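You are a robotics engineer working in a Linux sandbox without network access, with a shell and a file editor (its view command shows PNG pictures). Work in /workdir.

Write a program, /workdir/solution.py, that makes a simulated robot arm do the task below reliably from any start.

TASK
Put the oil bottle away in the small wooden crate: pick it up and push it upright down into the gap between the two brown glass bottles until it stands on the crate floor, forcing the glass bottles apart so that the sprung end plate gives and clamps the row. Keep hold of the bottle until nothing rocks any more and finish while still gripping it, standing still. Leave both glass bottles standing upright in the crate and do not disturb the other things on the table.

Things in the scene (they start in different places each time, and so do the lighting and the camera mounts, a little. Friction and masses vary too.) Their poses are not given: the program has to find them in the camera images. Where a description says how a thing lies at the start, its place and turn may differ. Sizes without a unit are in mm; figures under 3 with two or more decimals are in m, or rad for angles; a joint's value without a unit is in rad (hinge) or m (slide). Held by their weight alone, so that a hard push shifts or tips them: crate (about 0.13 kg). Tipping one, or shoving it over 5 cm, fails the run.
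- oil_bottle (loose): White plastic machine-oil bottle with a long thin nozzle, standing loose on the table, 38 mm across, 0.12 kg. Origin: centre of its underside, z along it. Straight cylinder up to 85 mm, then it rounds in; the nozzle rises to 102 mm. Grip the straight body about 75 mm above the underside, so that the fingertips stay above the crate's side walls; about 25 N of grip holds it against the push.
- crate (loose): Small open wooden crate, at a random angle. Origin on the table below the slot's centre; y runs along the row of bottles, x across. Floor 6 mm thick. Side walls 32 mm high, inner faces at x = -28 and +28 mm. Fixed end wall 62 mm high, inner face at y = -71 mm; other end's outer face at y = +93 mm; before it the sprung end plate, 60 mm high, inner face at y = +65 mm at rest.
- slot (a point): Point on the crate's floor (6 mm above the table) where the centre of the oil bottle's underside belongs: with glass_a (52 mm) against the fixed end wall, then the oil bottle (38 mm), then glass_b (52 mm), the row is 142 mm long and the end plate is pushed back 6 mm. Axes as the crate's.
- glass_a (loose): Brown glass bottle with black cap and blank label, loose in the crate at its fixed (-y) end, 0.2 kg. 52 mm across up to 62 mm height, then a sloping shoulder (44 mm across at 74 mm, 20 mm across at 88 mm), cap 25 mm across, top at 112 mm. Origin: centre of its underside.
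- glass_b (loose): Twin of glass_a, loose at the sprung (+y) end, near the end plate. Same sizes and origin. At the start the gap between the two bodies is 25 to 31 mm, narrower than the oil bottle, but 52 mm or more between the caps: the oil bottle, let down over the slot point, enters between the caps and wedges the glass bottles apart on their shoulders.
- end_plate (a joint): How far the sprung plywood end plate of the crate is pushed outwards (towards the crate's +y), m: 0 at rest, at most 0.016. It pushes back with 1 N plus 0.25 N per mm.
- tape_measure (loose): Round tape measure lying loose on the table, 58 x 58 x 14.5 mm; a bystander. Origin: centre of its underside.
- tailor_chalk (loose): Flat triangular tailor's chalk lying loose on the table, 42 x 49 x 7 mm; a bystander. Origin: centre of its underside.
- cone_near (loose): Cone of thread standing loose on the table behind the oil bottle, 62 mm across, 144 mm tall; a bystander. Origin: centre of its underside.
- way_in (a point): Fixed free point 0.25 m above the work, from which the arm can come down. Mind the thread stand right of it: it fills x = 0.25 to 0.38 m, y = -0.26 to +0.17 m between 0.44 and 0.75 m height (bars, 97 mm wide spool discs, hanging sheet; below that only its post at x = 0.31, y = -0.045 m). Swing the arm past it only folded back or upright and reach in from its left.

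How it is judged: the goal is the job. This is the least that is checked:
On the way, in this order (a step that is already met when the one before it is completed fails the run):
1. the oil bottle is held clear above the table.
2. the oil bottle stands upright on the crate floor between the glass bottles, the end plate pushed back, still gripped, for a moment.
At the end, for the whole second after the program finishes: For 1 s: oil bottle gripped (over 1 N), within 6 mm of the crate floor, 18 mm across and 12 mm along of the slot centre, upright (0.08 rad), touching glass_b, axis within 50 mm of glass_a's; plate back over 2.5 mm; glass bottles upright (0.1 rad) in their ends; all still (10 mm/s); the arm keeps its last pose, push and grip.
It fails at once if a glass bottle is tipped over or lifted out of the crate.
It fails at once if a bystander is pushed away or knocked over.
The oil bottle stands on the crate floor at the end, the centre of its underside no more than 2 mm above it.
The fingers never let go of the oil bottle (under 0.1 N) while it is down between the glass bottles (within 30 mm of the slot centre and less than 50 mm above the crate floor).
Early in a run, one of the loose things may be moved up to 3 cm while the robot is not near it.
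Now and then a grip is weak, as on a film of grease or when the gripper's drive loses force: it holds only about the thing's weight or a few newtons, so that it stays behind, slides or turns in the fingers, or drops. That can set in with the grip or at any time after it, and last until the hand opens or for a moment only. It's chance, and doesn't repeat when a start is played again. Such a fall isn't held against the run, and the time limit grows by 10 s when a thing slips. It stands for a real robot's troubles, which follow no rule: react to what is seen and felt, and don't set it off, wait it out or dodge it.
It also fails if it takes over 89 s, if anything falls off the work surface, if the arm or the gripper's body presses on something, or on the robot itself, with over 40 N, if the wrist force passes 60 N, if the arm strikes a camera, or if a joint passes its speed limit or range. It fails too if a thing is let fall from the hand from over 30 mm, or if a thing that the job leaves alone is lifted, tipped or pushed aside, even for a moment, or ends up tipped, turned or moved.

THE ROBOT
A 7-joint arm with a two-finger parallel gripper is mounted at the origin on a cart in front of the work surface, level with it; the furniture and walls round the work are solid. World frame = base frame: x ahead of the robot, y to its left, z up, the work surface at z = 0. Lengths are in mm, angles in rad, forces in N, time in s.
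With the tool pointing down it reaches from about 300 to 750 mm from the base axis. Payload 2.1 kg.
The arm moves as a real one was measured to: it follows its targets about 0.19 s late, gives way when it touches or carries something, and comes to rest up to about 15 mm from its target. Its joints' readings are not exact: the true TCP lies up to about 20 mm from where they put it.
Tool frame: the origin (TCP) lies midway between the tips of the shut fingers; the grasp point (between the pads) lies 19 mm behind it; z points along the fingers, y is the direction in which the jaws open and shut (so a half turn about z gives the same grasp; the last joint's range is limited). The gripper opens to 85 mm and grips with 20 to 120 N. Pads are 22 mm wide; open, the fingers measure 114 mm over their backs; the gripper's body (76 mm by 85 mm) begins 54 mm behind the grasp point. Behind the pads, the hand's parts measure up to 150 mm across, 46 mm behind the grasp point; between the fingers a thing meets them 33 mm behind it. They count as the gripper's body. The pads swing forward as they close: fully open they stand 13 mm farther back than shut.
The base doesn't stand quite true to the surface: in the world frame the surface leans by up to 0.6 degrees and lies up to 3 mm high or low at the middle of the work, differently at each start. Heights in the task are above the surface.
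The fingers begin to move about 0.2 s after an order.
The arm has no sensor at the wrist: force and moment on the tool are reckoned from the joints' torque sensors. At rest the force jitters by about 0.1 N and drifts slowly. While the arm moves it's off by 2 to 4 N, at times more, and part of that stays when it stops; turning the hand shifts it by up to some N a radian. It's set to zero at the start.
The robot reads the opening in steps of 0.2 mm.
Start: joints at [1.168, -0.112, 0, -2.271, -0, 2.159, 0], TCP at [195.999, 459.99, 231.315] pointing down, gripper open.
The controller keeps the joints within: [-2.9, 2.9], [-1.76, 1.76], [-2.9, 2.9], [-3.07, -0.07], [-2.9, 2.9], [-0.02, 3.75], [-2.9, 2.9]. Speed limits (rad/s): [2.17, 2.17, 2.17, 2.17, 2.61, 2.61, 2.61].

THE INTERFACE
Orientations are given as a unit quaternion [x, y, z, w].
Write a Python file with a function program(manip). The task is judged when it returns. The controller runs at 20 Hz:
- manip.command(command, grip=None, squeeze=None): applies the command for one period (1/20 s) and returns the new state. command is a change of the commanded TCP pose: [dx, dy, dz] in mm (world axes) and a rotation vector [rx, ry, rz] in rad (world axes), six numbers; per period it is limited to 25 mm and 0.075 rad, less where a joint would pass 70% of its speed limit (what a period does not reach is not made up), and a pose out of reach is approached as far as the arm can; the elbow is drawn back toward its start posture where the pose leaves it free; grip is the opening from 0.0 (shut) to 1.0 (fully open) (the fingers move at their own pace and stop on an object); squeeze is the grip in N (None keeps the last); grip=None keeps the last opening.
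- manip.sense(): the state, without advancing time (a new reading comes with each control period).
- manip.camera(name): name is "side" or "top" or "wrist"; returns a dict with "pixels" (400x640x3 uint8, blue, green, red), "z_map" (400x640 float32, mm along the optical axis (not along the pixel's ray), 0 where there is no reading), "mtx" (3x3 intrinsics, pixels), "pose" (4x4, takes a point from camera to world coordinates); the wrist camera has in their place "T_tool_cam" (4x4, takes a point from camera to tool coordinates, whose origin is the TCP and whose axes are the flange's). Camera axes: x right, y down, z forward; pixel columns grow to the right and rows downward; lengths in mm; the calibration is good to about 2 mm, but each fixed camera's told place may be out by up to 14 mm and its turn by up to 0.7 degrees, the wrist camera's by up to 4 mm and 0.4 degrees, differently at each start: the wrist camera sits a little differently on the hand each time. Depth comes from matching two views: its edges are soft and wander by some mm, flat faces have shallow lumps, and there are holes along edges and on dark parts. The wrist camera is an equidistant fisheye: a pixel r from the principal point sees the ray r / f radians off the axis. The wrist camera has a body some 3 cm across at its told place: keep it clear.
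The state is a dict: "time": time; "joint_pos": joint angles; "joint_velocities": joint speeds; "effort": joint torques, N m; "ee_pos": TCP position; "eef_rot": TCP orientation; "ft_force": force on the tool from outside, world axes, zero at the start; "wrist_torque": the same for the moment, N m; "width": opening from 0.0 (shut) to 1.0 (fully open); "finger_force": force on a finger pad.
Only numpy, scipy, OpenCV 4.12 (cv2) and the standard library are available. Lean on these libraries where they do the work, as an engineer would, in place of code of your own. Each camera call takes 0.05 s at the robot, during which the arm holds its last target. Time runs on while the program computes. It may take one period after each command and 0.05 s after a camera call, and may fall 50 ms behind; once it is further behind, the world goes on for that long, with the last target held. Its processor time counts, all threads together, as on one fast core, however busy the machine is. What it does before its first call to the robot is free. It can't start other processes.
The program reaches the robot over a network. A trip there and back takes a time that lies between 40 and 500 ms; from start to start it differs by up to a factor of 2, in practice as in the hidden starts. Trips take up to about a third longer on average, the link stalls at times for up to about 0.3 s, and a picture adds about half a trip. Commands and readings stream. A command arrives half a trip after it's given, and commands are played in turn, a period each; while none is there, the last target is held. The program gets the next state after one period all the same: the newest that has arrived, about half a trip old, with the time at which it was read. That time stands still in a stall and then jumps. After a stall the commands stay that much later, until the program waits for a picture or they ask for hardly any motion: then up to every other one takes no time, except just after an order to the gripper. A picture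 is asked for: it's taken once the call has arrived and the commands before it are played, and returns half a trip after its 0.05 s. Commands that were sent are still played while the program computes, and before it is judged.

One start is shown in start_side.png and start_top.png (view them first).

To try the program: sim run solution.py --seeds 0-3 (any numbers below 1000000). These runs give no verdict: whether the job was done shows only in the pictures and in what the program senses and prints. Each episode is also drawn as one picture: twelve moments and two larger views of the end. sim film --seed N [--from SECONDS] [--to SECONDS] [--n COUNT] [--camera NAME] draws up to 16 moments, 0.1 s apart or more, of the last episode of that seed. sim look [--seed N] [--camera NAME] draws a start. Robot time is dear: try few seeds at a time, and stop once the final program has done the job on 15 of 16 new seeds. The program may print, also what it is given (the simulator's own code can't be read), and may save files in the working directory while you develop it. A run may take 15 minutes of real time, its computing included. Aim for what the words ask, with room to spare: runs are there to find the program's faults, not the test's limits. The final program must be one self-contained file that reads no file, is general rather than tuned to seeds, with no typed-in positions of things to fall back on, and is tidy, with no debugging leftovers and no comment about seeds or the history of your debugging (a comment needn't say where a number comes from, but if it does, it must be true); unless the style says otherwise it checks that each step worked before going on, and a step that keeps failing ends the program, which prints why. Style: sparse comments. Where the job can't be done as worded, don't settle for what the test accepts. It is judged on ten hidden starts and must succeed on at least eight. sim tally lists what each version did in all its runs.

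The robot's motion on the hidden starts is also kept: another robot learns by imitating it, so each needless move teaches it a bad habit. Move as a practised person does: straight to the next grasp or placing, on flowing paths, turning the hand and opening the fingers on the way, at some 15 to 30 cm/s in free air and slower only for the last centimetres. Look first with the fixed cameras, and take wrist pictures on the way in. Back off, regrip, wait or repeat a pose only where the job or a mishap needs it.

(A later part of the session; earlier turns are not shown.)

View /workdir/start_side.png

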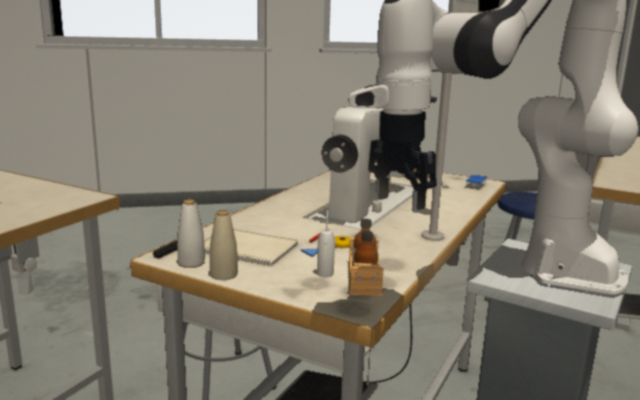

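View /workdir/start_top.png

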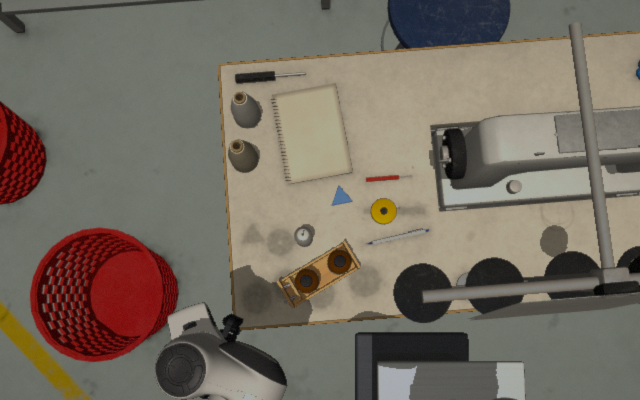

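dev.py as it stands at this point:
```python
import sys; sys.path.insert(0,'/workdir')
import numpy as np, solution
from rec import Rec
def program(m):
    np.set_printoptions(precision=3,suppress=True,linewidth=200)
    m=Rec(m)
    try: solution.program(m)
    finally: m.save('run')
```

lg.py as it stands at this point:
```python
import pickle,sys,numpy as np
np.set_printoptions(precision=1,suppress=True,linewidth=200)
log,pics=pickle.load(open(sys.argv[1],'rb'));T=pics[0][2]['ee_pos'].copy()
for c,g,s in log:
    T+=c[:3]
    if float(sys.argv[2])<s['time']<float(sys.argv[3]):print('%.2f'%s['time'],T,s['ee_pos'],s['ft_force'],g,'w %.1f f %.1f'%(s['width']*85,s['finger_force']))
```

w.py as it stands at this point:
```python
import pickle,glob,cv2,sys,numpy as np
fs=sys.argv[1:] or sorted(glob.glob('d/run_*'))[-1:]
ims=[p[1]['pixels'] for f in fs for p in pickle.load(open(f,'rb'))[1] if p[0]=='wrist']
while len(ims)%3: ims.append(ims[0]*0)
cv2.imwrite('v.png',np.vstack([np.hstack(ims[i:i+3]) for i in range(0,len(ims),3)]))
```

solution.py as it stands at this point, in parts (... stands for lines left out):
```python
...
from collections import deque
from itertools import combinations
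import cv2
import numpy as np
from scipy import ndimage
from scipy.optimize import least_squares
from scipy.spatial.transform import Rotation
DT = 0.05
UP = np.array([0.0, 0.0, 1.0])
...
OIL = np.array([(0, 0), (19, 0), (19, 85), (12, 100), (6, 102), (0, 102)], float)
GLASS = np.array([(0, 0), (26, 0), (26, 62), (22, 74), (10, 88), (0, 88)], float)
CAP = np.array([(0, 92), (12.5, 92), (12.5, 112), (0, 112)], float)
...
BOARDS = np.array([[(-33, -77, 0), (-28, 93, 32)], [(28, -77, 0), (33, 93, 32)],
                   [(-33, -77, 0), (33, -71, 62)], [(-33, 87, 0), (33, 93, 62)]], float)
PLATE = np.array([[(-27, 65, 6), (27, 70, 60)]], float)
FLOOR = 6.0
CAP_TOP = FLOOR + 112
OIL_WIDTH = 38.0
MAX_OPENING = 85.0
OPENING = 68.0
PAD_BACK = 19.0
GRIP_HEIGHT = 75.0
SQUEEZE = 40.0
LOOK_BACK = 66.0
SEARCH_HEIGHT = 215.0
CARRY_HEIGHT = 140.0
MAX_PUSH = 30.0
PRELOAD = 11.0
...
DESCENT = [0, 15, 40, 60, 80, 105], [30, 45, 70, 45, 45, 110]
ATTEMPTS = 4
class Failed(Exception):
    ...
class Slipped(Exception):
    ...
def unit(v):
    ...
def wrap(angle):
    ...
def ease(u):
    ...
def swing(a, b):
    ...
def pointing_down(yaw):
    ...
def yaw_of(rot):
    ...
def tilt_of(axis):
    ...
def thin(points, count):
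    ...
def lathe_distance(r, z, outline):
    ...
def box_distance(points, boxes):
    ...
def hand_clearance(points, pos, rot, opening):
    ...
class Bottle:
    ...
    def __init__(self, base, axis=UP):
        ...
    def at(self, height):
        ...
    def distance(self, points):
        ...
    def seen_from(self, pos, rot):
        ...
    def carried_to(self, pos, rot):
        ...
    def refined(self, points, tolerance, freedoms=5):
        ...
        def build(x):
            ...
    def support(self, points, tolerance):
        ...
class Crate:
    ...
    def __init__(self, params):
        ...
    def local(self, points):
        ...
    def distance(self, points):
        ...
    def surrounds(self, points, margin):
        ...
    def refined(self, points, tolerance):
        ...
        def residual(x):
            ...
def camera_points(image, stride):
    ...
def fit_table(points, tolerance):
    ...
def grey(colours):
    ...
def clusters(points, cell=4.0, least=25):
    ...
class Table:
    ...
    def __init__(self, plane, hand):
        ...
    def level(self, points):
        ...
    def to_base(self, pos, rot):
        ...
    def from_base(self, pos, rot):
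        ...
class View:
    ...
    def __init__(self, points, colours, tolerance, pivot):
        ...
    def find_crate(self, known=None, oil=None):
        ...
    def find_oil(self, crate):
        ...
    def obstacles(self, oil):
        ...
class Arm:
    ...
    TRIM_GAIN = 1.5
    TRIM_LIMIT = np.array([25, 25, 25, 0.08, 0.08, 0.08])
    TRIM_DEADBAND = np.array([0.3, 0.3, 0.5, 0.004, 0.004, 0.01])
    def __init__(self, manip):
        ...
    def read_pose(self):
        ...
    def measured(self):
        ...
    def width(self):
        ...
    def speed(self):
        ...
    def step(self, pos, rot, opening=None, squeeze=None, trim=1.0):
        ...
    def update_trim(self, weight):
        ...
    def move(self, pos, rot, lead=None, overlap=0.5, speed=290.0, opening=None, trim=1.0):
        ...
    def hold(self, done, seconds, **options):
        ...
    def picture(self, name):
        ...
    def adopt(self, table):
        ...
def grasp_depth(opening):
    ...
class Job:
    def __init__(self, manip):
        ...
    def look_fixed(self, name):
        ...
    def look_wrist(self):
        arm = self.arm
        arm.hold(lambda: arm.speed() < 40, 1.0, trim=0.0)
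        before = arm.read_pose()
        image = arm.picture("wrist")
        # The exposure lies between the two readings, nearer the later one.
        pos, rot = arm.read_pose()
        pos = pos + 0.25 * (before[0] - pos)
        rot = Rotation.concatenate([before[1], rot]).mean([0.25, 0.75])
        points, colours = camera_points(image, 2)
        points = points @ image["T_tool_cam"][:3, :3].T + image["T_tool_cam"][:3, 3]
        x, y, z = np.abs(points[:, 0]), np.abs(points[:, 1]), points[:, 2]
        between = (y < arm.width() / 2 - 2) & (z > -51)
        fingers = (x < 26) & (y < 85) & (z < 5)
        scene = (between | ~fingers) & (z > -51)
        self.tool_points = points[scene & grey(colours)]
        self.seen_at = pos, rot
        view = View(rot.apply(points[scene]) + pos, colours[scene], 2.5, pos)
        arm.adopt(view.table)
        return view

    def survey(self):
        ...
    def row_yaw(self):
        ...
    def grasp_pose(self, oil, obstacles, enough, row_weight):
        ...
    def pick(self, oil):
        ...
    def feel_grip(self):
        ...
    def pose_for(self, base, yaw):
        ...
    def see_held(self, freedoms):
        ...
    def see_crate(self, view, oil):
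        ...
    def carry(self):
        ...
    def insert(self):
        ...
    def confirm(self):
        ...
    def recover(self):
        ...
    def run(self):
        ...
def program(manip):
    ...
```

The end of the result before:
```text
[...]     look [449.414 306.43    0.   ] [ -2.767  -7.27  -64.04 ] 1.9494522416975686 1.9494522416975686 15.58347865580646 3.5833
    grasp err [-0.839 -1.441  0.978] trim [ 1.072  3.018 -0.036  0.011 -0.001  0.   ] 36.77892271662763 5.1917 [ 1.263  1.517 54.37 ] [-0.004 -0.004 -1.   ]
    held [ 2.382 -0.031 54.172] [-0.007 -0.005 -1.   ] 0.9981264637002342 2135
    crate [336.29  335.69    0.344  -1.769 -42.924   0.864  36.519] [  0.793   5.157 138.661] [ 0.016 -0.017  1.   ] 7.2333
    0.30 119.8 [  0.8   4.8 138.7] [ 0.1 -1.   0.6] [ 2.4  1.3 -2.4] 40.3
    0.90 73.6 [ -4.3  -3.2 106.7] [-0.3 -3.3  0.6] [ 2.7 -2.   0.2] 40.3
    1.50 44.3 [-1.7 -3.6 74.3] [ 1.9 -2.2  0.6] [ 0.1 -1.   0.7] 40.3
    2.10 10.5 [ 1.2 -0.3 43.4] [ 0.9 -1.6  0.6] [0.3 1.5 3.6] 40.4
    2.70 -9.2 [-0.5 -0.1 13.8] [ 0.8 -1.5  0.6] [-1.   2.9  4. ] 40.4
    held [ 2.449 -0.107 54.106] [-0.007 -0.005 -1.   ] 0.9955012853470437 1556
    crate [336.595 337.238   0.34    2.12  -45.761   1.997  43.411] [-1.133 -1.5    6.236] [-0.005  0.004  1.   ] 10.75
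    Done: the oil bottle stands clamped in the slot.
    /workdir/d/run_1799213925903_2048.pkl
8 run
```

```bash
cd /workdir; cat > rp.py <<'E'
import pickle,numpy as np
class Replay:
    def __init__(s,f): s.log,s.pics=pickle.load(open(f,'rb')); s.k=0; s.st=s.pics[0][2]
    def sense(s): return s.st
    def command(s,*a,**k):
        s.st=dict(s.pics[min(s.k,len(s.pics)-1)][2]); s.st['time']+=np.random.rand()*1e-3; return s.st
    def camera(s,n):
        p=s.pics[s.k]; s.k+=1; assert p[0]==n; s.st=p[3]; return p[1]
E
cat > t3.py <<'E'
from rp import *
import solution,cv2
from solution import *
ims=[]
old=Job.grasp_pose
def gp(self,oil,ob,*a):
    img=np.zeros((600,1200,3),'u1');p=ob-oil.base;col=cv2.applyColorMap(np.clip(p[:,2]/200*255,0,255).astype('u1')[:,None],cv2.COLORMAP_TURBO)[:,0]
    for q,c in sorted(zip(p.tolist(),col.tolist()),key=lambda x:x[0][2]):
        cv2.circle(img,(int(300-q[1]*2),int(300-q[0]*2)),2,c,-1);cv2.circle(img,(int(650+np.hypot(*q[:2])*2),int(580-q[2]*2)),1,c,-1)
    cv2.circle(img,(300,300),38,(255,255,255));ims.append(img)
    return old(self,oil,ob,*a)
Job.grasp_pose=gp
for f in ('d/run_1799213919931_2029.pkl','d/run_1799213911852_2035.pkl'):
    try: program(Replay(f))
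    except Exception as e: print(repr(e))
cv2.imwrite('v.png',np.vstack(ims))
E
python3 t3.py
```

View /workdir/v.png

```text
survey [399.58582272 362.18630341   0.        ] [12.62635175 13.6268513   0.        ] True [12.6754173  11.62639343  0.        ]
look [426.08460526 376.30323522   0.        ] [ 13.87243079   0.49008051 -66.15458195] 0.873436051533496 2.522460716418262 4.2574570345664 4.075
Stopped: no room for the fingers round the oil bottle
survey [442.03471808 368.59393128   0.        ] [20.8533702 -3.3703308  0.       ] True [12.67650903  1.57619433  0.        ]
Stopped: no room for the fingers round the oil bottle
```

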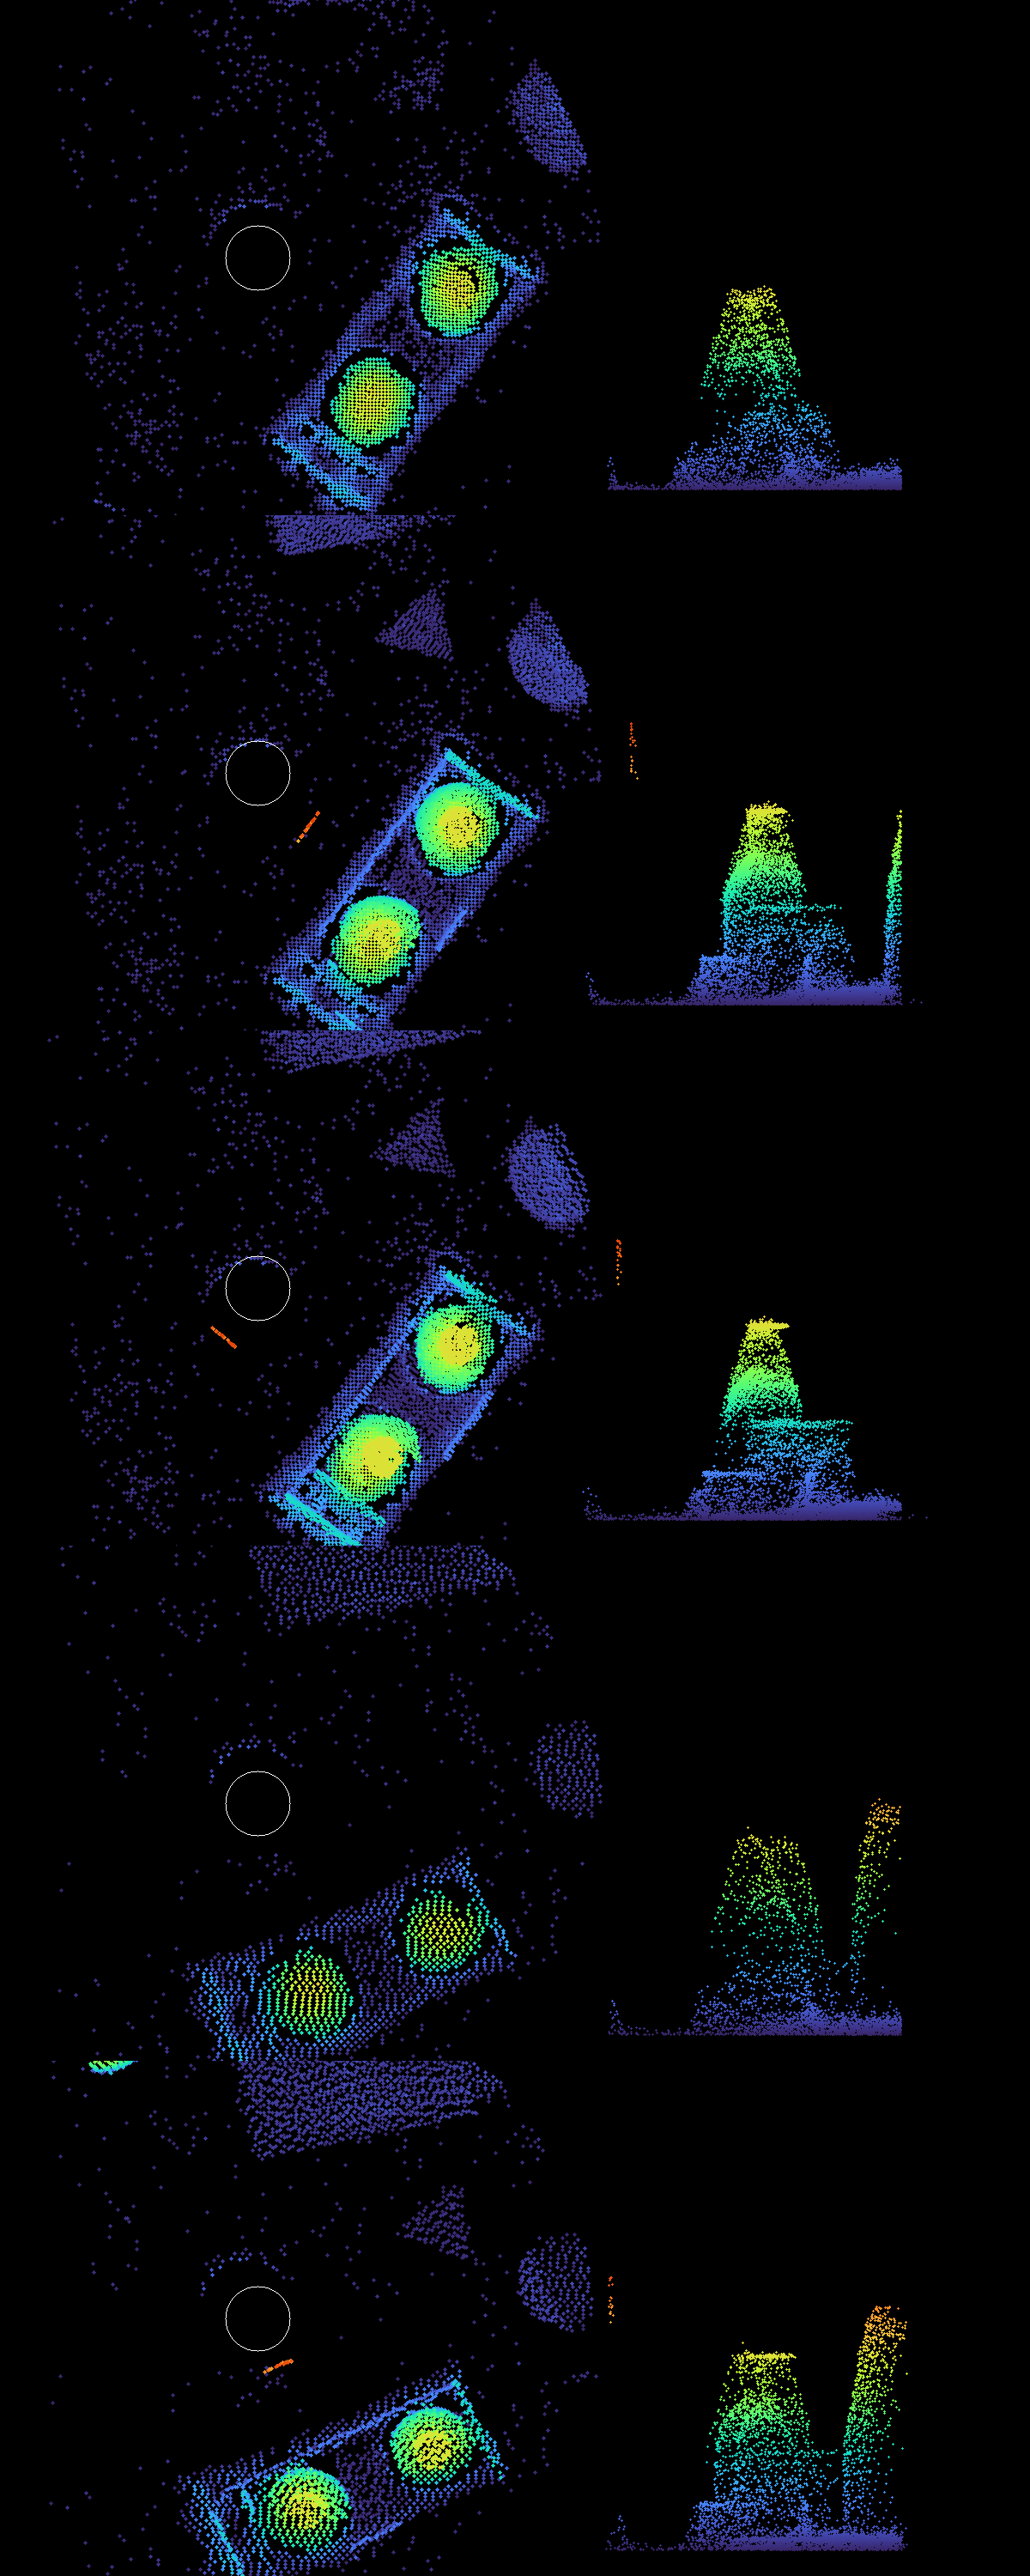

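```bash
cd /workdir; python3 - <<'E'
s=open('solution.py').read()
s=s.replace("between = (y < arm.width() / 2 - 2) & (z > -51)","between = (y < OIL_WIDTH / 2 - 1) & (self.held is not None)")
open('solution.py','w').write(s)
E
sim run dev.py --seeds 8,10,12-25 > o1.txt; grep -vE "drawn|^    [0-9]\.|held|survey" o1.txt | cut -c1-170
```

```text
seed 8: ran (12.4 s, 0.32 s of it while the program computed)
  peaks (forces smoothed over 0.04 s; joint_speed as a share of its limit): {'wrist_N': 10.28, 'joint_speed': 0.55}
  printed:
    look [426.086 376.414   0.   ] [ 13.874   0.601 -66.181] 2.5224572985151434 2.5224572985151434 26.001045152658023 4.0833
    grasp err [-0.514  0.369  1.713] trim [ 2.137  6.269 -1.017  0.012 -0.001  0.   ] 36.53208430913349 5.6417 [-0.315  0.092 55.118] [-0.006 -0.002 -1.   ]
    crate [356.021 281.545   0.944   1.095 -43.017  -0.958  36.584] [  9.14    3.925 138.621] [ 0.026 -0.011  1.   ] 7.5833
    crate [355.69  285.1     0.951   2.408 -45.847   2.627  42.889] [-2.271 -2.23   5.85 ] [-0.002  0.002  1.   ] 10.9833
    Done: the oil bottle stands clamped in the slot.
    /workdir/d/run_1799213994875_2163.pkl
seed 10: ran (11.68 s, 0.32 s of it while the program computed)
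  peaks (forces smoothed over 0.04 s; joint_speed as a share of its limit): {'wrist_N': 7.74, 'joint_speed': 0.51}
  printed:
    look [461.359 360.097   0.   ] [ -1.529  -5.127 -67.315] 1.974496072298514 1.974496072298514 24.808452100948067 3.375
    grasp err [-0.752 -0.9    0.505] trim [ 0.877  3.081 -0.     0.01  -0.001  0.   ] 36.77892271662763 4.9333 [ 0.694  1.394 53.897] [-0.003 -0.007 -1.   ]
    crate [361.239 299.417   0.439   0.043 -44.969   0.056  37.034] [  3.002   3.652 139.481] [ 0.031 -0.007  1.   ] 6.8833
    crate [360.383 300.765   0.46    2.372 -43.985   3.993  44.665] [1.72  0.156 6.048] [-0.006  0.001  1.   ] 10.2583
    Done: the oil bottle stands clamped in the slot.
    /workdir/d/run_1799213993693_2165.pkl
seed 12: ran (11.46 s, 0.25 s of it while the program computed)
  peaks (forces smoothed over 0.04 s; joint_speed as a share of its limit): {'wrist_N': 8.8, 'joint_speed': 0.4}
  printed:
    look [475.298 371.568   0.   ] [  0.994  -6.194 -62.111] 1.7224052475177438 1.7224052475177438 14.899207842449442 3.325
    grasp err [-0.218 -0.466  0.357] trim [ 0.897  2.882 -0.05   0.009 -0.001  0.001] 36.53208430913349 4.8333 [ 0.607  0.582 53.755] [-0.003 -0.006 -1.   ]
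    crate [382.485 344.653   0.465  -0.484 -43.178   1.442  39.019] [  2.302   5.484 137.978] [0.01  0.008 1.   ] 6.7083
    crate [383.288 345.987   0.473   2.303 -44.124   3.417  45.383] [-0.082  0.427  6.486] [-0.005 -0.001  1.   ] 10.0333
    Done: the oil bottle stands clamped in the slot.
    /workdir/d/run_1799213999334_2168.pkl
seed 13: ran (12.3 s, 0.28 s of it while the program computed)
  peaks (forces smoothed over 0.04 s; joint_speed as a share of its limit): {'wrist_N': 8.0, 'joint_speed': 0.51}
  printed:
    look [498.633 287.48    0.   ] [ -5.497 -36.132 -67.12 ] 2.099504997786722 2.099504997786722 13.192325225668732 3.7
    grasp err [-1.065  1.738  0.617] trim [ 1.187  1.903 -0.115  0.007 -0.005  0.004] 36.53208430913349 5.3167 [-2.397  0.389 54.002] [ 0.007 -0.006 -1.   ]
    crate [383.559 295.417   0.511  -0.831 -41.033   0.211  38.795] [  3.668   4.339 136.793] [ 0.014 -0.009  1.   ] 7.4083
    crate [384.592 295.155   0.531  -2.    -43.537   0.356  44.971] [0.816 0.43  5.983] [-0.008 -0.     1.   ] 10.8667
    Done: the oil bottle stands clamped in the slot.
    /workdir/d/run_1799213995733_2169.pkl
seed 14: ran (16.62 s, 0.42 s of it while the program computed)
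  peaks (forces smoothed over 0.04 s; joint_speed as a share of its limit): {'wrist_N': 7.7, 'joint_speed': 0.59}
  printed:
    look [521.227 327.623   0.   ] [ 19.802 -13.202 -62.783] 2.5690362181670547 2.5690362181670547 32.995417398846044 3.6
    grasp err [-1.167  0.712  0.977] trim [ 3.157  5.699 -0.469  0.013 -0.     0.   ] 36.53208430913349 5.075 [-1.348  0.193 54.379] [-0.    -0.003 -1.   ]
    Slip: the bottle has left the fingers 5.775
    look [528.26  330.866   0.   ] [  0.92    0.449 -71.847] 2.567456269419586 2.567456269419586 25.74959866730505 8.35
    grasp err [-0.858 -0.951  0.329] trim [ 2.754  1.462  0.164 -0.005 -0.012 -0.   ] 36.53208430913349 9.8917 [-0.179  1.633 53.721] [-0.001 -0.007 -1.   ]
    crate [385.431 384.816   1.022   0.561 -42.081   1.921  38.352] [  0.458   0.189 139.438] [0.015 0.009 1.   ] 11.9167
    crate [386.818 387.771   1.003  -1.919 -44.027   1.696  44.768] [-1.341 -0.054  6.027] [-0.003  0.004  1.   ] 15.1917
    Done: the oil bottle stands clamped in the slot.
    /workdir/d/run_1799214033151_2208.pkl
seed 15: ran (11.68 s, 0.25 s of it while the program computed)
  peaks (forces smoothed over 0.04 s; joint_speed as a share of its limit): {'wrist_N': 9.35, 'joint_speed': 0.49}
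  printed:
    look [457.988 418.469   0.   ] [  1.723  -1.769 -64.182] 1.928928036357366 1.928928036357366 41.23532899666799 3.05
    grasp err [-0.243  0.03  -0.136] trim [ 0.824  4.111 -0.159  0.012  0.     0.   ] 36.53208430913349 4.6083 [ 0.117  0.473 53.264] [-0.004 -0.005 -1.   ]
    crate [352.203 277.51    0.347   0.082 -42.444  -0.013  40.391] [  5.645   8.667 141.977] [0.031 0.002 1.   ] 6.875
    crate [354.081 278.362   0.347  -0.257 -44.471   1.454  44.353] [-0.827 -0.524  6.147] [-0.007  0.003  1.   ] 10.2583
    Done: the oil bottle stands clamped in the slot.
    /workdir/d/run_1799214017770_2211.pkl
seed 16: ran (11.77 s, 0.3 s of it while the program computed)
  peaks (forces smoothed over 0.04 s; joint_speed as a share of its limit): {'wrist_N': 8.07, 'joint_speed': 0.57}
  printed:
    look [459.139 317.349   0.   ] [ -9.404 -23.671 -64.912] 2.170609907167607 2.170609907167607 9.602399987967118 3.4417
    grasp err [-1.602 -0.792  0.69 ] trim [ 1.299  2.163 -0.021  0.007 -0.003  0.002] 36.53208430913349 4.9833 [-0.297  2.158 54.078] [ 0.001 -0.007 -1.   ]
    crate [364.057 293.036   0.612  -0.448 -43.195  -0.774  38.96 ] [  3.672   3.784 138.824] [ 0.018 -0.007  1.   ] 6.8833
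    crate [363.523 294.826   0.599  -1.945 -44.881  -1.908  45.218] [ 0.673 -1.224  6.339] [-0.007  0.001  1.   ] 10.3417
    Done: the oil bottle stands clamped in the slot.
    /workdir/d/run_1799214020309_2219.pkl
seed 17: ran (12.53 s, 0.48 s of it while the program computed)
  peaks (forces smoothed over 0.04 s; joint_speed as a share of its limit): {'wrist_N': 6.87, 'joint_speed': 0.55}
  printed:
    look [499.6   399.708   0.   ] [  4.695  -3.546 -63.936] 2.1821721794837443 2.1821721794837443 15.746450990042973 3.175
    grasp err [-0.947  1.151 -0.07 ] trim [ 2.494  3.874 -0.177  0.008 -0.004  0.002] 36.53208430913349 4.6333 [-1.772  0.492 53.321] [ 0.005 -0.007 -1.   ]
    crate [406.237 363.71    0.592  -0.983 -52.069  -0.116  26.855] [  3.693  15.738 138.585] [0.023 0.001 1.   ] 6.4417
    crate [411.472 354.183   0.608  -1.532 -43.886   0.769  35.063] [  4.882  18.192 136.991] [0.023 0.002 1.   ] 7.1417
    crate [410.306 355.084   0.609  -0.815 -44.608   1.589  34.011] [  4.103   4.936 137.473] [ 0.003 -0.004  1.   ] 7.8167
    crate [410.96  358.847   0.612  -0.636 -46.298   2.305  42.764] [-1.414 -2.298  6.039] [-0.007 -0.001  1.   ] 11.125
    Done: the oil bottle stands clamped in the slot.
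    /workdir/d/run_1799214021471_2232.pkl
seed 18: ran (12.24 s, 0.33 s of it while the program computed)
  peaks (forces smoothed over 0.04 s; joint_speed as a share of its limit): {'wrist_N': 8.6, 'joint_speed': 0.5}
  printed:
    look [457.252 455.759   0.   ] [  4.24   24.886 -62.729] 1.946637467009821 1.946637467009821 38.400700704878076 3.1
    grasp err [-0.044 -1.674  2.069] trim [ 2.167  5.424 -0.598  0.008 -0.001 -0.003] 36.53208430913349 4.5583 [ 1.493  0.782 55.471] [ 0.001 -0.002 -1.   ]
    crate [350.101 285.919   0.373   2.426 -41.964   0.463  36.601] [  4.343  23.871 140.131] [ 0.016 -0.001  1.   ] 6.825
    crate [350.349 284.144   0.391   1.32  -43.726   0.791  34.829] [  3.75   12.638 137.491] [0.018 0.006 1.   ] 7.525
    crate [353.651 287.51    0.393   2.255 -45.861   1.958  42.483] [-2.736 -2.403  5.84 ] [-0.007  0.004  1.   ] 10.8167
    Done: the oil bottle stands clamped in the slot.
    /workdir/d/run_1799214040810_2259.pkl
seed 19: ran (11.67 s, 0.3 s of it while the program computed)
  peaks (forces smoothed over 0.04 s; joint_speed as a share of its limit): {'wrist_N': 6.93, 'joint_speed': 0.37}
  printed:
    look [416.106 353.508   0.   ] [  0.833  -4.095 -64.97 ] 1.0107677539037836 1.0107677539037836 15.756977380165957 2.85
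    grasp err [-1.09  -1.414  1.059] trim [-0.307  3.671  0.259  0.014  0.     0.   ] 36.53208430913349 4.35 [ 2.106  0.038 54.449] [-0.006  0.002 -1.   ]
    crate [334.258 314.851   0.349  -0.852 -43.565  -1.431  36.664] [  6.795   0.994 142.337] [ 0.01  -0.004  1.   ] 6.8167
    crate [335.061 317.122   0.363  -1.493 -45.226   1.723  43.844] [-1.68  -1.155  6.104] [-0.005  0.002  1.   ] 10.25
    Done: the oil bottle stands clamped in the slot.
    /workdir/d/run_1799214042996_2267.pkl
seed 20: ran (10.9 s, 0.38 s of it while the program computed)
  peaks (forces smoothed over 0.04 s; joint_speed as a share of its limit): {'wrist_N': 5.37, 'joint_speed': 0.6}
  printed:
    look [417.783 377.055   0.   ] [  1.136  -5.24  -63.502] 2.0923340229428655 2.0923340229428655 17.635375490261765 2.8667
    grasp err [-0.739 -1.744  0.967] trim [-0.135  3.849  0.368  0.014  0.     0.   ] 36.53208430913349 4.325 [ 1.47   1.636 54.357] [-0.006 -0.002 -1.   ]
    crate [349.74  302.856   0.743  -1.318 -42.982   1.117  38.352] [  3.513   6.609 138.801] [ 0.015 -0.012  1.   ] 6.15
    crate [349.49  305.926   0.731  -2.1   -45.42    1.363  43.643] [-1.241 -1.326  6.245] [-0.005  0.001  1.   ] 9.4667
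    Done: the oil bottle stands clamped in the slot.
    /workdir/d/run_1799214048871_2270.pkl
seed 21: ran (11.34 s, 0.33 s of it while the program computed)
  peaks (forces smoothed over 0.04 s; joint_speed as a share of its limit): {'wrist_N': 7.75, 'joint_speed': 0.48}
  printed:
    look [480.199 419.188   0.   ] [  2.057  -7.305 -66.261] 1.9613966363656499 1.9613966363656499 23.104768162294278 3.125
    grasp err [-0.84   0.312 -0.513] trim [ 1.397  2.604 -0.25   0.006 -0.003  0.004] 36.77892271662763 4.6333 [-0.691  1.155 52.879] [ 0.002 -0.009 -1.   ]
    crate [412.6   298.928   0.407  -0.697 -42.289   1.009  36.821] [  3.242   1.782 139.062] [ 0.026 -0.003  1.   ] 6.6167
    crate [412.215 299.145   0.392   2.379 -43.86    2.31   45.041] [1.581 0.42  6.05 ] [-0.005  0.     1.   ] 9.9083
    Done: the oil bottle stands clamped in the slot.
    /workdir/d/run_1799214053276_2286.pkl
seed 22: ran (13.08 s, 0.31 s of it while the program computed)
  peaks (forces smoothed over 0.04 s; joint_speed as a share of its limit): {'wrist_N': 7.86, 'joint_speed': 0.44}
  printed:
    look [490.842 325.592   0.   ] [ -0.818  -8.856 -66.145] 1.347169760233114 1.347169760233114 17.167646363829704 3.4167
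    grasp err [-0.322  0.135  0.641] trim [ 0.921  2.629 -0.055  0.009 -0.001  0.001] 36.53208430913349 4.9833 [ 0.119  0.66  54.039] [-0.003 -0.006 -1.   ]
    crate [459.706 240.04    0.85   -2.013 -39.633  -0.793  38.511] [ -6.002   5.425 141.621] [0.02  0.001 1.   ] 8.2
    crate [458.213 239.996   0.854   2.375 -43.579  -1.287  44.982] [ 0.035 -0.33   5.629] [-0.001  0.007  1.   ] 11.65
    Done: the oil bottle stands clamped in the slot.
    /workdir/d/run_1799214065429_2296.pkl
seed 23: ran (11.63 s, 0.34 s of it while the program computed)
  peaks (forces smoothed over 0.04 s; joint_speed as a share of its limit): {'wrist_N': 6.78, 'joint_speed': 0.48}
  printed:
    look [502.524 341.447   0.   ] [ 12.943 -28.228 -63.442] 1.9764346414007716 1.9764346414007716 26.299559135488565 3.3
    grasp err [-0.796  0.364 -0.232] trim [ 0.605  3.408 -0.047  0.011 -0.001  0.001] 36.53208430913349 4.7667 [-0.518  0.972 53.166] [-0.002 -0.007 -1.   ]
    crate [394.665 303.126   0.404   0.329 -39.975   1.173  37.984] [  1.323   3.191 137.974] [ 0.024 -0.011  1.   ] 6.6583
    crate [395.155 305.229   0.405   1.203 -43.589   0.423  44.866] [ 1.335 -0.215  5.625] [-0.007  0.001  1.   ] 10.2083
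    Done: the oil bottle stands clamped in the slot.
    /workdir/d/run_1799214064653_2305.pkl
seed 24: ran (12.73 s, 0.41 s of it while the program computed)
  peaks (forces smoothed over 0.04 s; joint_speed as a share of its limit): {'wrist_N': 7.65, 'joint_speed': 0.57}
  printed:
    look [507.682 428.821   0.   ] [ 20.23  -28.772 -62.336] 2.286890984181672 2.286890984181672 25.868457424172917 3.4667
    grasp err [-0.815  0.443 -0.731] trim [ 0.303  3.943 -0.242  0.011 -0.     0.001] 36.53208430913349 5.025 [-0.788  0.689 52.669] [-0.002 -0.007 -1.   ]
    crate [459.845 288.526   0.741  -0.925 -42.864   1.561  37.715] [ 11.343  19.679 140.714] [ 0.021 -0.015  1.   ] 7.125
    crate [459.91  285.604   0.743  -1.201 -44.207   1.199  36.311] [  8.156  10.846 138.319] [ 0.019 -0.01   1.   ] 7.8917
    crate [464.132 289.622   0.726   0.922 -43.906   0.892  45.109] [-4.768 -0.291  5.833] [-0.006  0.001  1.   ] 11.2917
    Done: the oil bottle stands clamped in the slot.
    /workdir/d/run_1799214072913_2315.pkl
seed 25: ran (11.77 s, 0.34 s of it while the program computed)
  peaks (forces smoothed over 0.04 s; joint_speed as a share of its limit): {'wrist_N': 7.68, 'joint_speed': 0.44}
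  printed:
    look [490.465 432.218   0.   ] [  0.85   -7.405 -65.639] 1.331500045542558 1.3315000455425579 13.273310408307001 3.1583
    grasp err [-0.511  1.268 -0.406] trim [ 1.013  3.055 -0.446  0.007 -0.004  0.002] 36.53208430913349 4.6667 [-0.972  1.253 52.99 ] [-0.002 -0.008 -1.   ]
    crate [456.459 331.837   0.604  -1.127 -43.468  -1.37   36.179] [  7.124   0.779 141.308] [0.008 0.    1.   ] 7.0333
    crate [457.69  333.46    0.601   1.885 -43.627   0.702  44.715] [-3.357  0.059  6.06 ] [-0.001  0.001  1.   ] 10.3583
    Done: the oil bottle stands clamped in the slot.
    /workdir/d/run_1799214075334_2323.pkl
16 run
```

```bash
cd /workdir; cat > t4.py <<'E'
from rp import *
import solution,sys
from solution import *
np.set_printoptions(precision=1,suppress=True,linewidth=200)
old=View.find_crate
def fc(self,known=None,oil=None):
    c=old(self,known,oil)
    print('   FC',None if c is None else (c.params*[1,1,57.3,1,1,1,1],round(c.refined(self.points if oil is None else self.points[oil.distance(self.points)>4],self.tolerance)[1],2),c.surrounds(self.points,12).sum()))
    return c
View.find_crate=fc
Job.insert=lambda s:None
for f in sys.argv[1:]:
    print(f)
    try: program(Replay(f))
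    except Exception as e: print(repr(e))
E
python3 t4.py d/*_2232.pkl d/*_2259.pkl d/*_2315.pkl d/*_2305.pkl d/*_2169.pkl| grep -E "FC|survey|look|pkl"; python3 lg.py d/*_2208.pkl 4.7 6.3; python3 lg.py d/*_2296.pkl 6.8 9.6 | awk 'NR%2'; python3 w.py d/*_2232.pkl d/*_2259.pkl
```

View /workdir/v.png

```text
d/run_1799214021471_2232.pkl
   FC (array([385. , 368.4,  33.7,   0.2, -40.2,  -0.8,  33.7]), np.float64(0.94), np.int64(2129))
   FC (array([390.1, 376.5,  35. ,   2.9, -67.2,   5.8,  12.1]), np.float64(0.88), np.int64(1995))
survey [473.7 412.6   0. ] [21.2 -9.3  0. ] True [5.1 8.2 0. ]
   FC (array([400.2, 373.2,  34.1,  -0.6, -64.3,   0.5,  14.5]), np.float64(0.99), np.int64(3033))
look [499.6 399.7   0. ] [  4.7  -3.5 -63.9] 2.1821721794837443 2.1821721794837443 15.746450990042973 3.175
   FC (array([406.2, 363.7,  33.9,  -1. , -52.1,  -0.1,  26.9]), np.float64(1.0), np.int64(3895))
   FC (array([411.5, 354.2,  34.8,  -1.5, -43.9,   0.8,  35.1]), np.float64(1.0), np.int64(3799))
   FC (array([410.3, 355.1,  34.9,  -0.8, -44.6,   1.6,  34. ]), np.float64(1.0), np.int64(3566))
   FC (array([411.8, 359.2,  34.8,  -0.9, -45.9,   2.2,  43.2]), np.float64(0.99), np.int64(3957))
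d/run_1799214040810_2259.pkl
   FC (array([350. , 297. ,  21. ,  -0.4, -45. ,  -2.4,  33.9]), np.float64(0.93), np.int64(2241))
   FC (array([350. , 296.9,  21.5,   1.3, -48.5,  -0. ,  30.3]), np.float64(0.97), np.int64(2176))
survey [453.8 436.7   0. ] [-0.7 -5.9  0. ] True [ 0.  -0.2  0. ]
   FC (array([347.5, 301.7,  21.8,   1. , -59.5,  -0.4,  19.1]), np.float64(0.92), np.int64(5151))
look [457.3 455.8   0. ] [  4.2  24.9 -62.7] 1.946637467009821 1.946637467009821 38.400700704878076 3.1
   FC (array([347.9, 291.6,  21.8,   1.3, -51.6,  -0. ,  27. ]), np.float64(1.0), np.int64(1687))
d/run_1799214072913_2315.pkl
   FC (array([434.5, 311.5,  39.8,  -1.4, -44.9,   2.8,  36.7]), np.float64(0.95), np.int64(2508))
   FC (array([435.5, 310.8,  41. ,   5. , -70.6,   4.9,  10.8]), np.float64(0.85), np.int64(1675))
survey [468.1 471.7   0. ] [ 19.3 -14.1   0. ] True [ 0.9 -0.8  0. ]
   FC (array([452.8, 303. ,  41.5,   0.4, -59.9,   0.5,  20.9]), np.float64(0.94), np.int64(4480))
look [507.7 428.8   0. ] [ 20.2 -28.8 -62.3] 2.286890984181672 2.286890984181672 25.868457424172917 3.4667
   FC (array([454.8, 291.2,  42.5,  -1.1, -51.8,   1.1,  28.8]), np.float64(1.0), np.int64(1694))
d/run_1799214064653_2305.pkl
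   FC (array([387.1, 296.5,  19.6,  -1.8, -44. ,  -0.9,  38.6]), np.float64(0.93), np.int64(2378))
   FC (array([393.7, 311.3,  23.3,   0.5, -42.1,   0.7,  36.1]), np.float64(0.98), np.int64(2108))
survey [481.7 354.2   0. ] [ 7.9 15.4  0. ] True [ 6.6 14.8  0. ]
   FC (array([395.7, 302.8,  23.4,   0.3, -41.5,   0.9,  37.2]), np.float64(1.0), np.int64(4723))
look [502.5 341.4   0. ] [ 12.9 -28.2 -63.4] 1.9764346414007716 1.9764346414007716 26.299559135488565 3.3
   FC (array([395.1, 305.3,  23.2,   1.2, -43.7,   0.5,  44.7]), np.float64(1.0), np.int64(2521))
d/run_1799213995733_2169.pkl
   FC (array([387.4, 307.7,  29. ,   1. , -42. ,   1.7,  37.4]), np.float64(0.93), np.int64(2240))
   FC (array([383.9, 303.9,  30.3,  -1.4, -42.5,   1.4,  37.7]), np.float64(0.98), np.int64(2124))
survey [508.9 325.5   0. ] [-4.8 -1.9  0. ] True [-3.5 -3.8  0. ]
   FC (array([386.6, 296. ,  27. ,  -2.6, -42.3,  -4.2,  37.7]), np.float64(1.0), np.int64(2752))
look [498.6 287.5   0. ] [ -5.5 -36.1 -67.1] 2.099504997786722 2.099504997786722 13.192325225668732 3.7
   FC (array([384.6, 295.2,  30.4,  -2. , -43.5,   0.4,  45. ]), np.float64(0.99), np.int64(2466))
4.72 [522.7 332.9  63.7] [517.5 325.5  65.8] [ 0.8  1.  -0.5] None w 67.9 f 0.0
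4.78 [523.  333.   63.7] [517.2 325.8  63.6] [0.9 1.1 0.2] None w 67.9 f 0.0
4.83 [523.3 333.2  63.7] [517.1 326.   62.7] [1.1 0.7 0. ] None w 67.9 f 0.0
4.88 [523.6 333.3  63.8] [517.4 326.4  62.9] [ 0.7  0.6 -0.3] None w 64.4 f 0.0
4.92 [523.8 333.3  63.9] [518.  326.9  63.5] [ 1.1  0.6 -0.4] None w 57.5 f 0.0
4.97 [524.  333.4  63.9] [518.8 327.5  64.2] [ 0.5  0.6 -0.4] None w 50.1 f 0.0
5.03 [524.2 333.4  63.9] [519.4 327.9  64.7] [ 0.2  0.6 -0.3] None w 42.5 f 0.0
5.08 [524.3 333.4  63.9] [520.1 328.3  65.3] [-0.7  0.1 -0.9] None w 36.5 f 40.1
5.12 [524.4 333.3  64.1] [520.5 328.6  65.6] [ 0.2  0.9 -1.7] None w 36.5 f 40.1
5.17 [524.4 333.3  65.4] [520.5 328.6  65.6] [ 0.2  0.6 -2. ] None w 36.5 f 40.1
5.22 [524.5 333.2  68.6] [520.4 328.5  65.4] [ 0.2  0.8 -0.9] None w 36.5 f 40.1
5.28 [524.5 333.2  74.1] [520.5 328.5  65.4] [ 0.4  1.  -1. ] None w 36.5 f 40.1
5.33 [524.5 333.1  82.1] [520.5 328.5  65.4] [ 0.3  0.8 -1.7] None w 36.8 f 31.8
5.38 [524.6 333.1  92.4] [520.6 328.5  65.4] [ 0.1  0.4 -1.1] None w 37.5 f 5.7
5.42 [524.6 333.  104.6] [520.9 328.8  65.7] [-0.1  0.2 -1.1] None w 37.5 f 1.6
5.47 [524.6 333.  118.1] [521.7 329.3  66.5] [-0.1 -0.5 -1.3] None w 37.5 f 1.5
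5.53 [524.6 332.9 132.5] [523.1 330.1  68.1] [ 0.1 -1.1 -2.5] None w 37.3 f 2.6
5.58 [524.5 332.7 146.9] [524.8 331.2  71. ] [ 0.7 -1.1 -4. ] None w 37.3 f 3.5
5.62 [524.  332.5 160.7] [526.1 332.1  75.9] [ 0.3  0.3 -6.3] None w 37.3 f 3.7
5.67 [522.6 332.7 173.3] [527.  332.9  83.2] [ 0.9  0.4 -5.5] None w 37.3 f 3.8
5.72 [519.5 333.4 184. ] [527.8 333.7  93.1] [ 2.3  0.3 -5.2] None w 37.0 f 3.7
5.78 [514.8 335.4 192.6] [528.6 334.7 105.6] [ 1.7 -0.4 -3.8] None w 29.9 f 0.1
5.83 [514.8 335.4 192.6] [529.2 335.8 120.2] [ 1.  -0.8 -3.6] 0.8 w 22.0 f 0.0
5.88 [514.8 335.4 192.6] [529.4 336.7 135.8] [ 1.5  0.9 -2.2] None w 14.1 f 0.0
5.92 [514.8 335.4 192.6] [528.9 337.5 151.5] [ 1.4 -0.4 -0.8] None w 5.9 f 0.0
5.97 [514.8 335.4 192.6] [527.5 338.3 166.4] [ 2.5 -0.4  0.1] None w 0.2 f 0.0
6.03 [514.8 335.4 192.6] [525.3 339.3 179.2] [ 1.8 -0.1  2.1] None w 0.0 f 0.0
6.07 [514.8 335.4 192.6] [523.5 340.  187.5] [ 0.9 -0.3  1.8] None w 0.0 f 0.0
6.12 [514.8 335.4 192.6] [521.7 340.8 195.5] [0.6 0.2 1.2] None w 3.5 f 0.0
6.17 [514.8 335.4 192.6] [520.9 341.3 198.9] [1.  0.6 0.2] None w 10.9 f 0.0
6.22 [514.8 334.6 192.2] [520.5 341.6 199.8] [ 1.5  0.8 -0.1] None w 18.3 f 0.0
6.28 [514.8 333.9 191.7] [519.9 341.4 199.1] [ 1.3  1.3 -0. ] None w 25.7 f 0.0
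6.83 [460.  246.8 204. ] [488.1 302.7 197. ] [ 3.2 -0.4 -1.2] None w 36.5 f 40.1
6.93 [457.3 241.5 204.7] [485.1 293.7 197. ] [ 1.8  0.7 -0.6] None w 36.5 f 40.1
7.03 [455.1 237.8 205.4] [481.8 284.8 197.6] [ 3.1  0.8 -0.8] None w 36.5 f 40.1
7.12 [453.5 235.5 206. ] [477.6 275.1 198. ] [ 0.7  0.4 -0.5] None w 36.5 f 40.1
7.23 [452.4 234.4 206.5] [472.7 265.1 198.4] [ 1.  -0.4 -1.9] None w 36.5 f 40.1
7.33 [451.9 234.1 207. ] [468.2 257.1 198.8] [ 1.3 -0.5 -0.8] None w 36.5 f 40.1
7.43 [451.7 234.  207.2] [464.2 250.5 199.5] [ 1.7  0.2 -3.1] None w 36.5 f 40.1
7.53 [451.7 234.  207.2] [460.8 245.4 200.5] [ 1.1 -0.9 -2. ] None w 36.5 f 40.1
7.63 [451.7 234.  207.2] [458.  241.8 201.4] [ 1.4  0.3 -2.3] None w 36.5 f 40.1
8.30 [451.7 234.  206.5] [452.3 237.4 203.7] [ 1.6  1.2 -1.9] None w 36.5 f 40.1
8.40 [452.8 233.7 202.6] [452.4 237.3 203.7] [ 1.5  1.3 -1.8] None w 36.5 f 40.1
8.50 [453.8 233.  195.7] [452.4 237.3 203.7] [ 1.4  1.2 -2. ] None w 36.5 f 40.1
8.60 [454.9 232.7 185.8] [452.3 237.2 203.3] [ 1.3  1.2 -1.4] None w 36.5 f 40.1
8.70 [456.  232.9 174.7] [452.6 236.7 201.7] [ 0.7  0.8 -0.5] None w 36.5 f 40.1
8.79 [457.1 233.1 165. ] [452.7 235.7 198.2] [-0.5  1.2  0.7] None w 36.5 f 40.1
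8.90 [458.1 233.4 157.7] [452.7 234.6 190.9] [-0.3 -0.4  1.4] None w 36.5 f 40.1
9.00 [459.2 233.8 152.2] [452.9 234.  181.1] [1.5 0.1 1.1] None w 36.5 f 40.1
9.10 [460.1 234.4 147.7] [453.3 233.7 170.5] [ 1.7 -0.1  1.1] None w 36.5 f 40.1
9.20 [460.9 235.  143.2] [453.9 233.7 161.1] [1.7 0.7 1.1] None w 36.5 f 40.1
9.30 [461.7 235.6 138.7] [454.9 234.  154.2] [ 3.  -0.4  0.1] None w 36.5 f 40.1
9.40 [462.2 236.2 134.2] [455.9 234.5 149. ] [ 3.5 -0.7  0.9] None w 36.5 f 40.1
9.50 [462.6 236.7 129.7] [456.8 235.  144.9] [ 4.3 -0.6  1. ] None w 36.5 f 40.1
```

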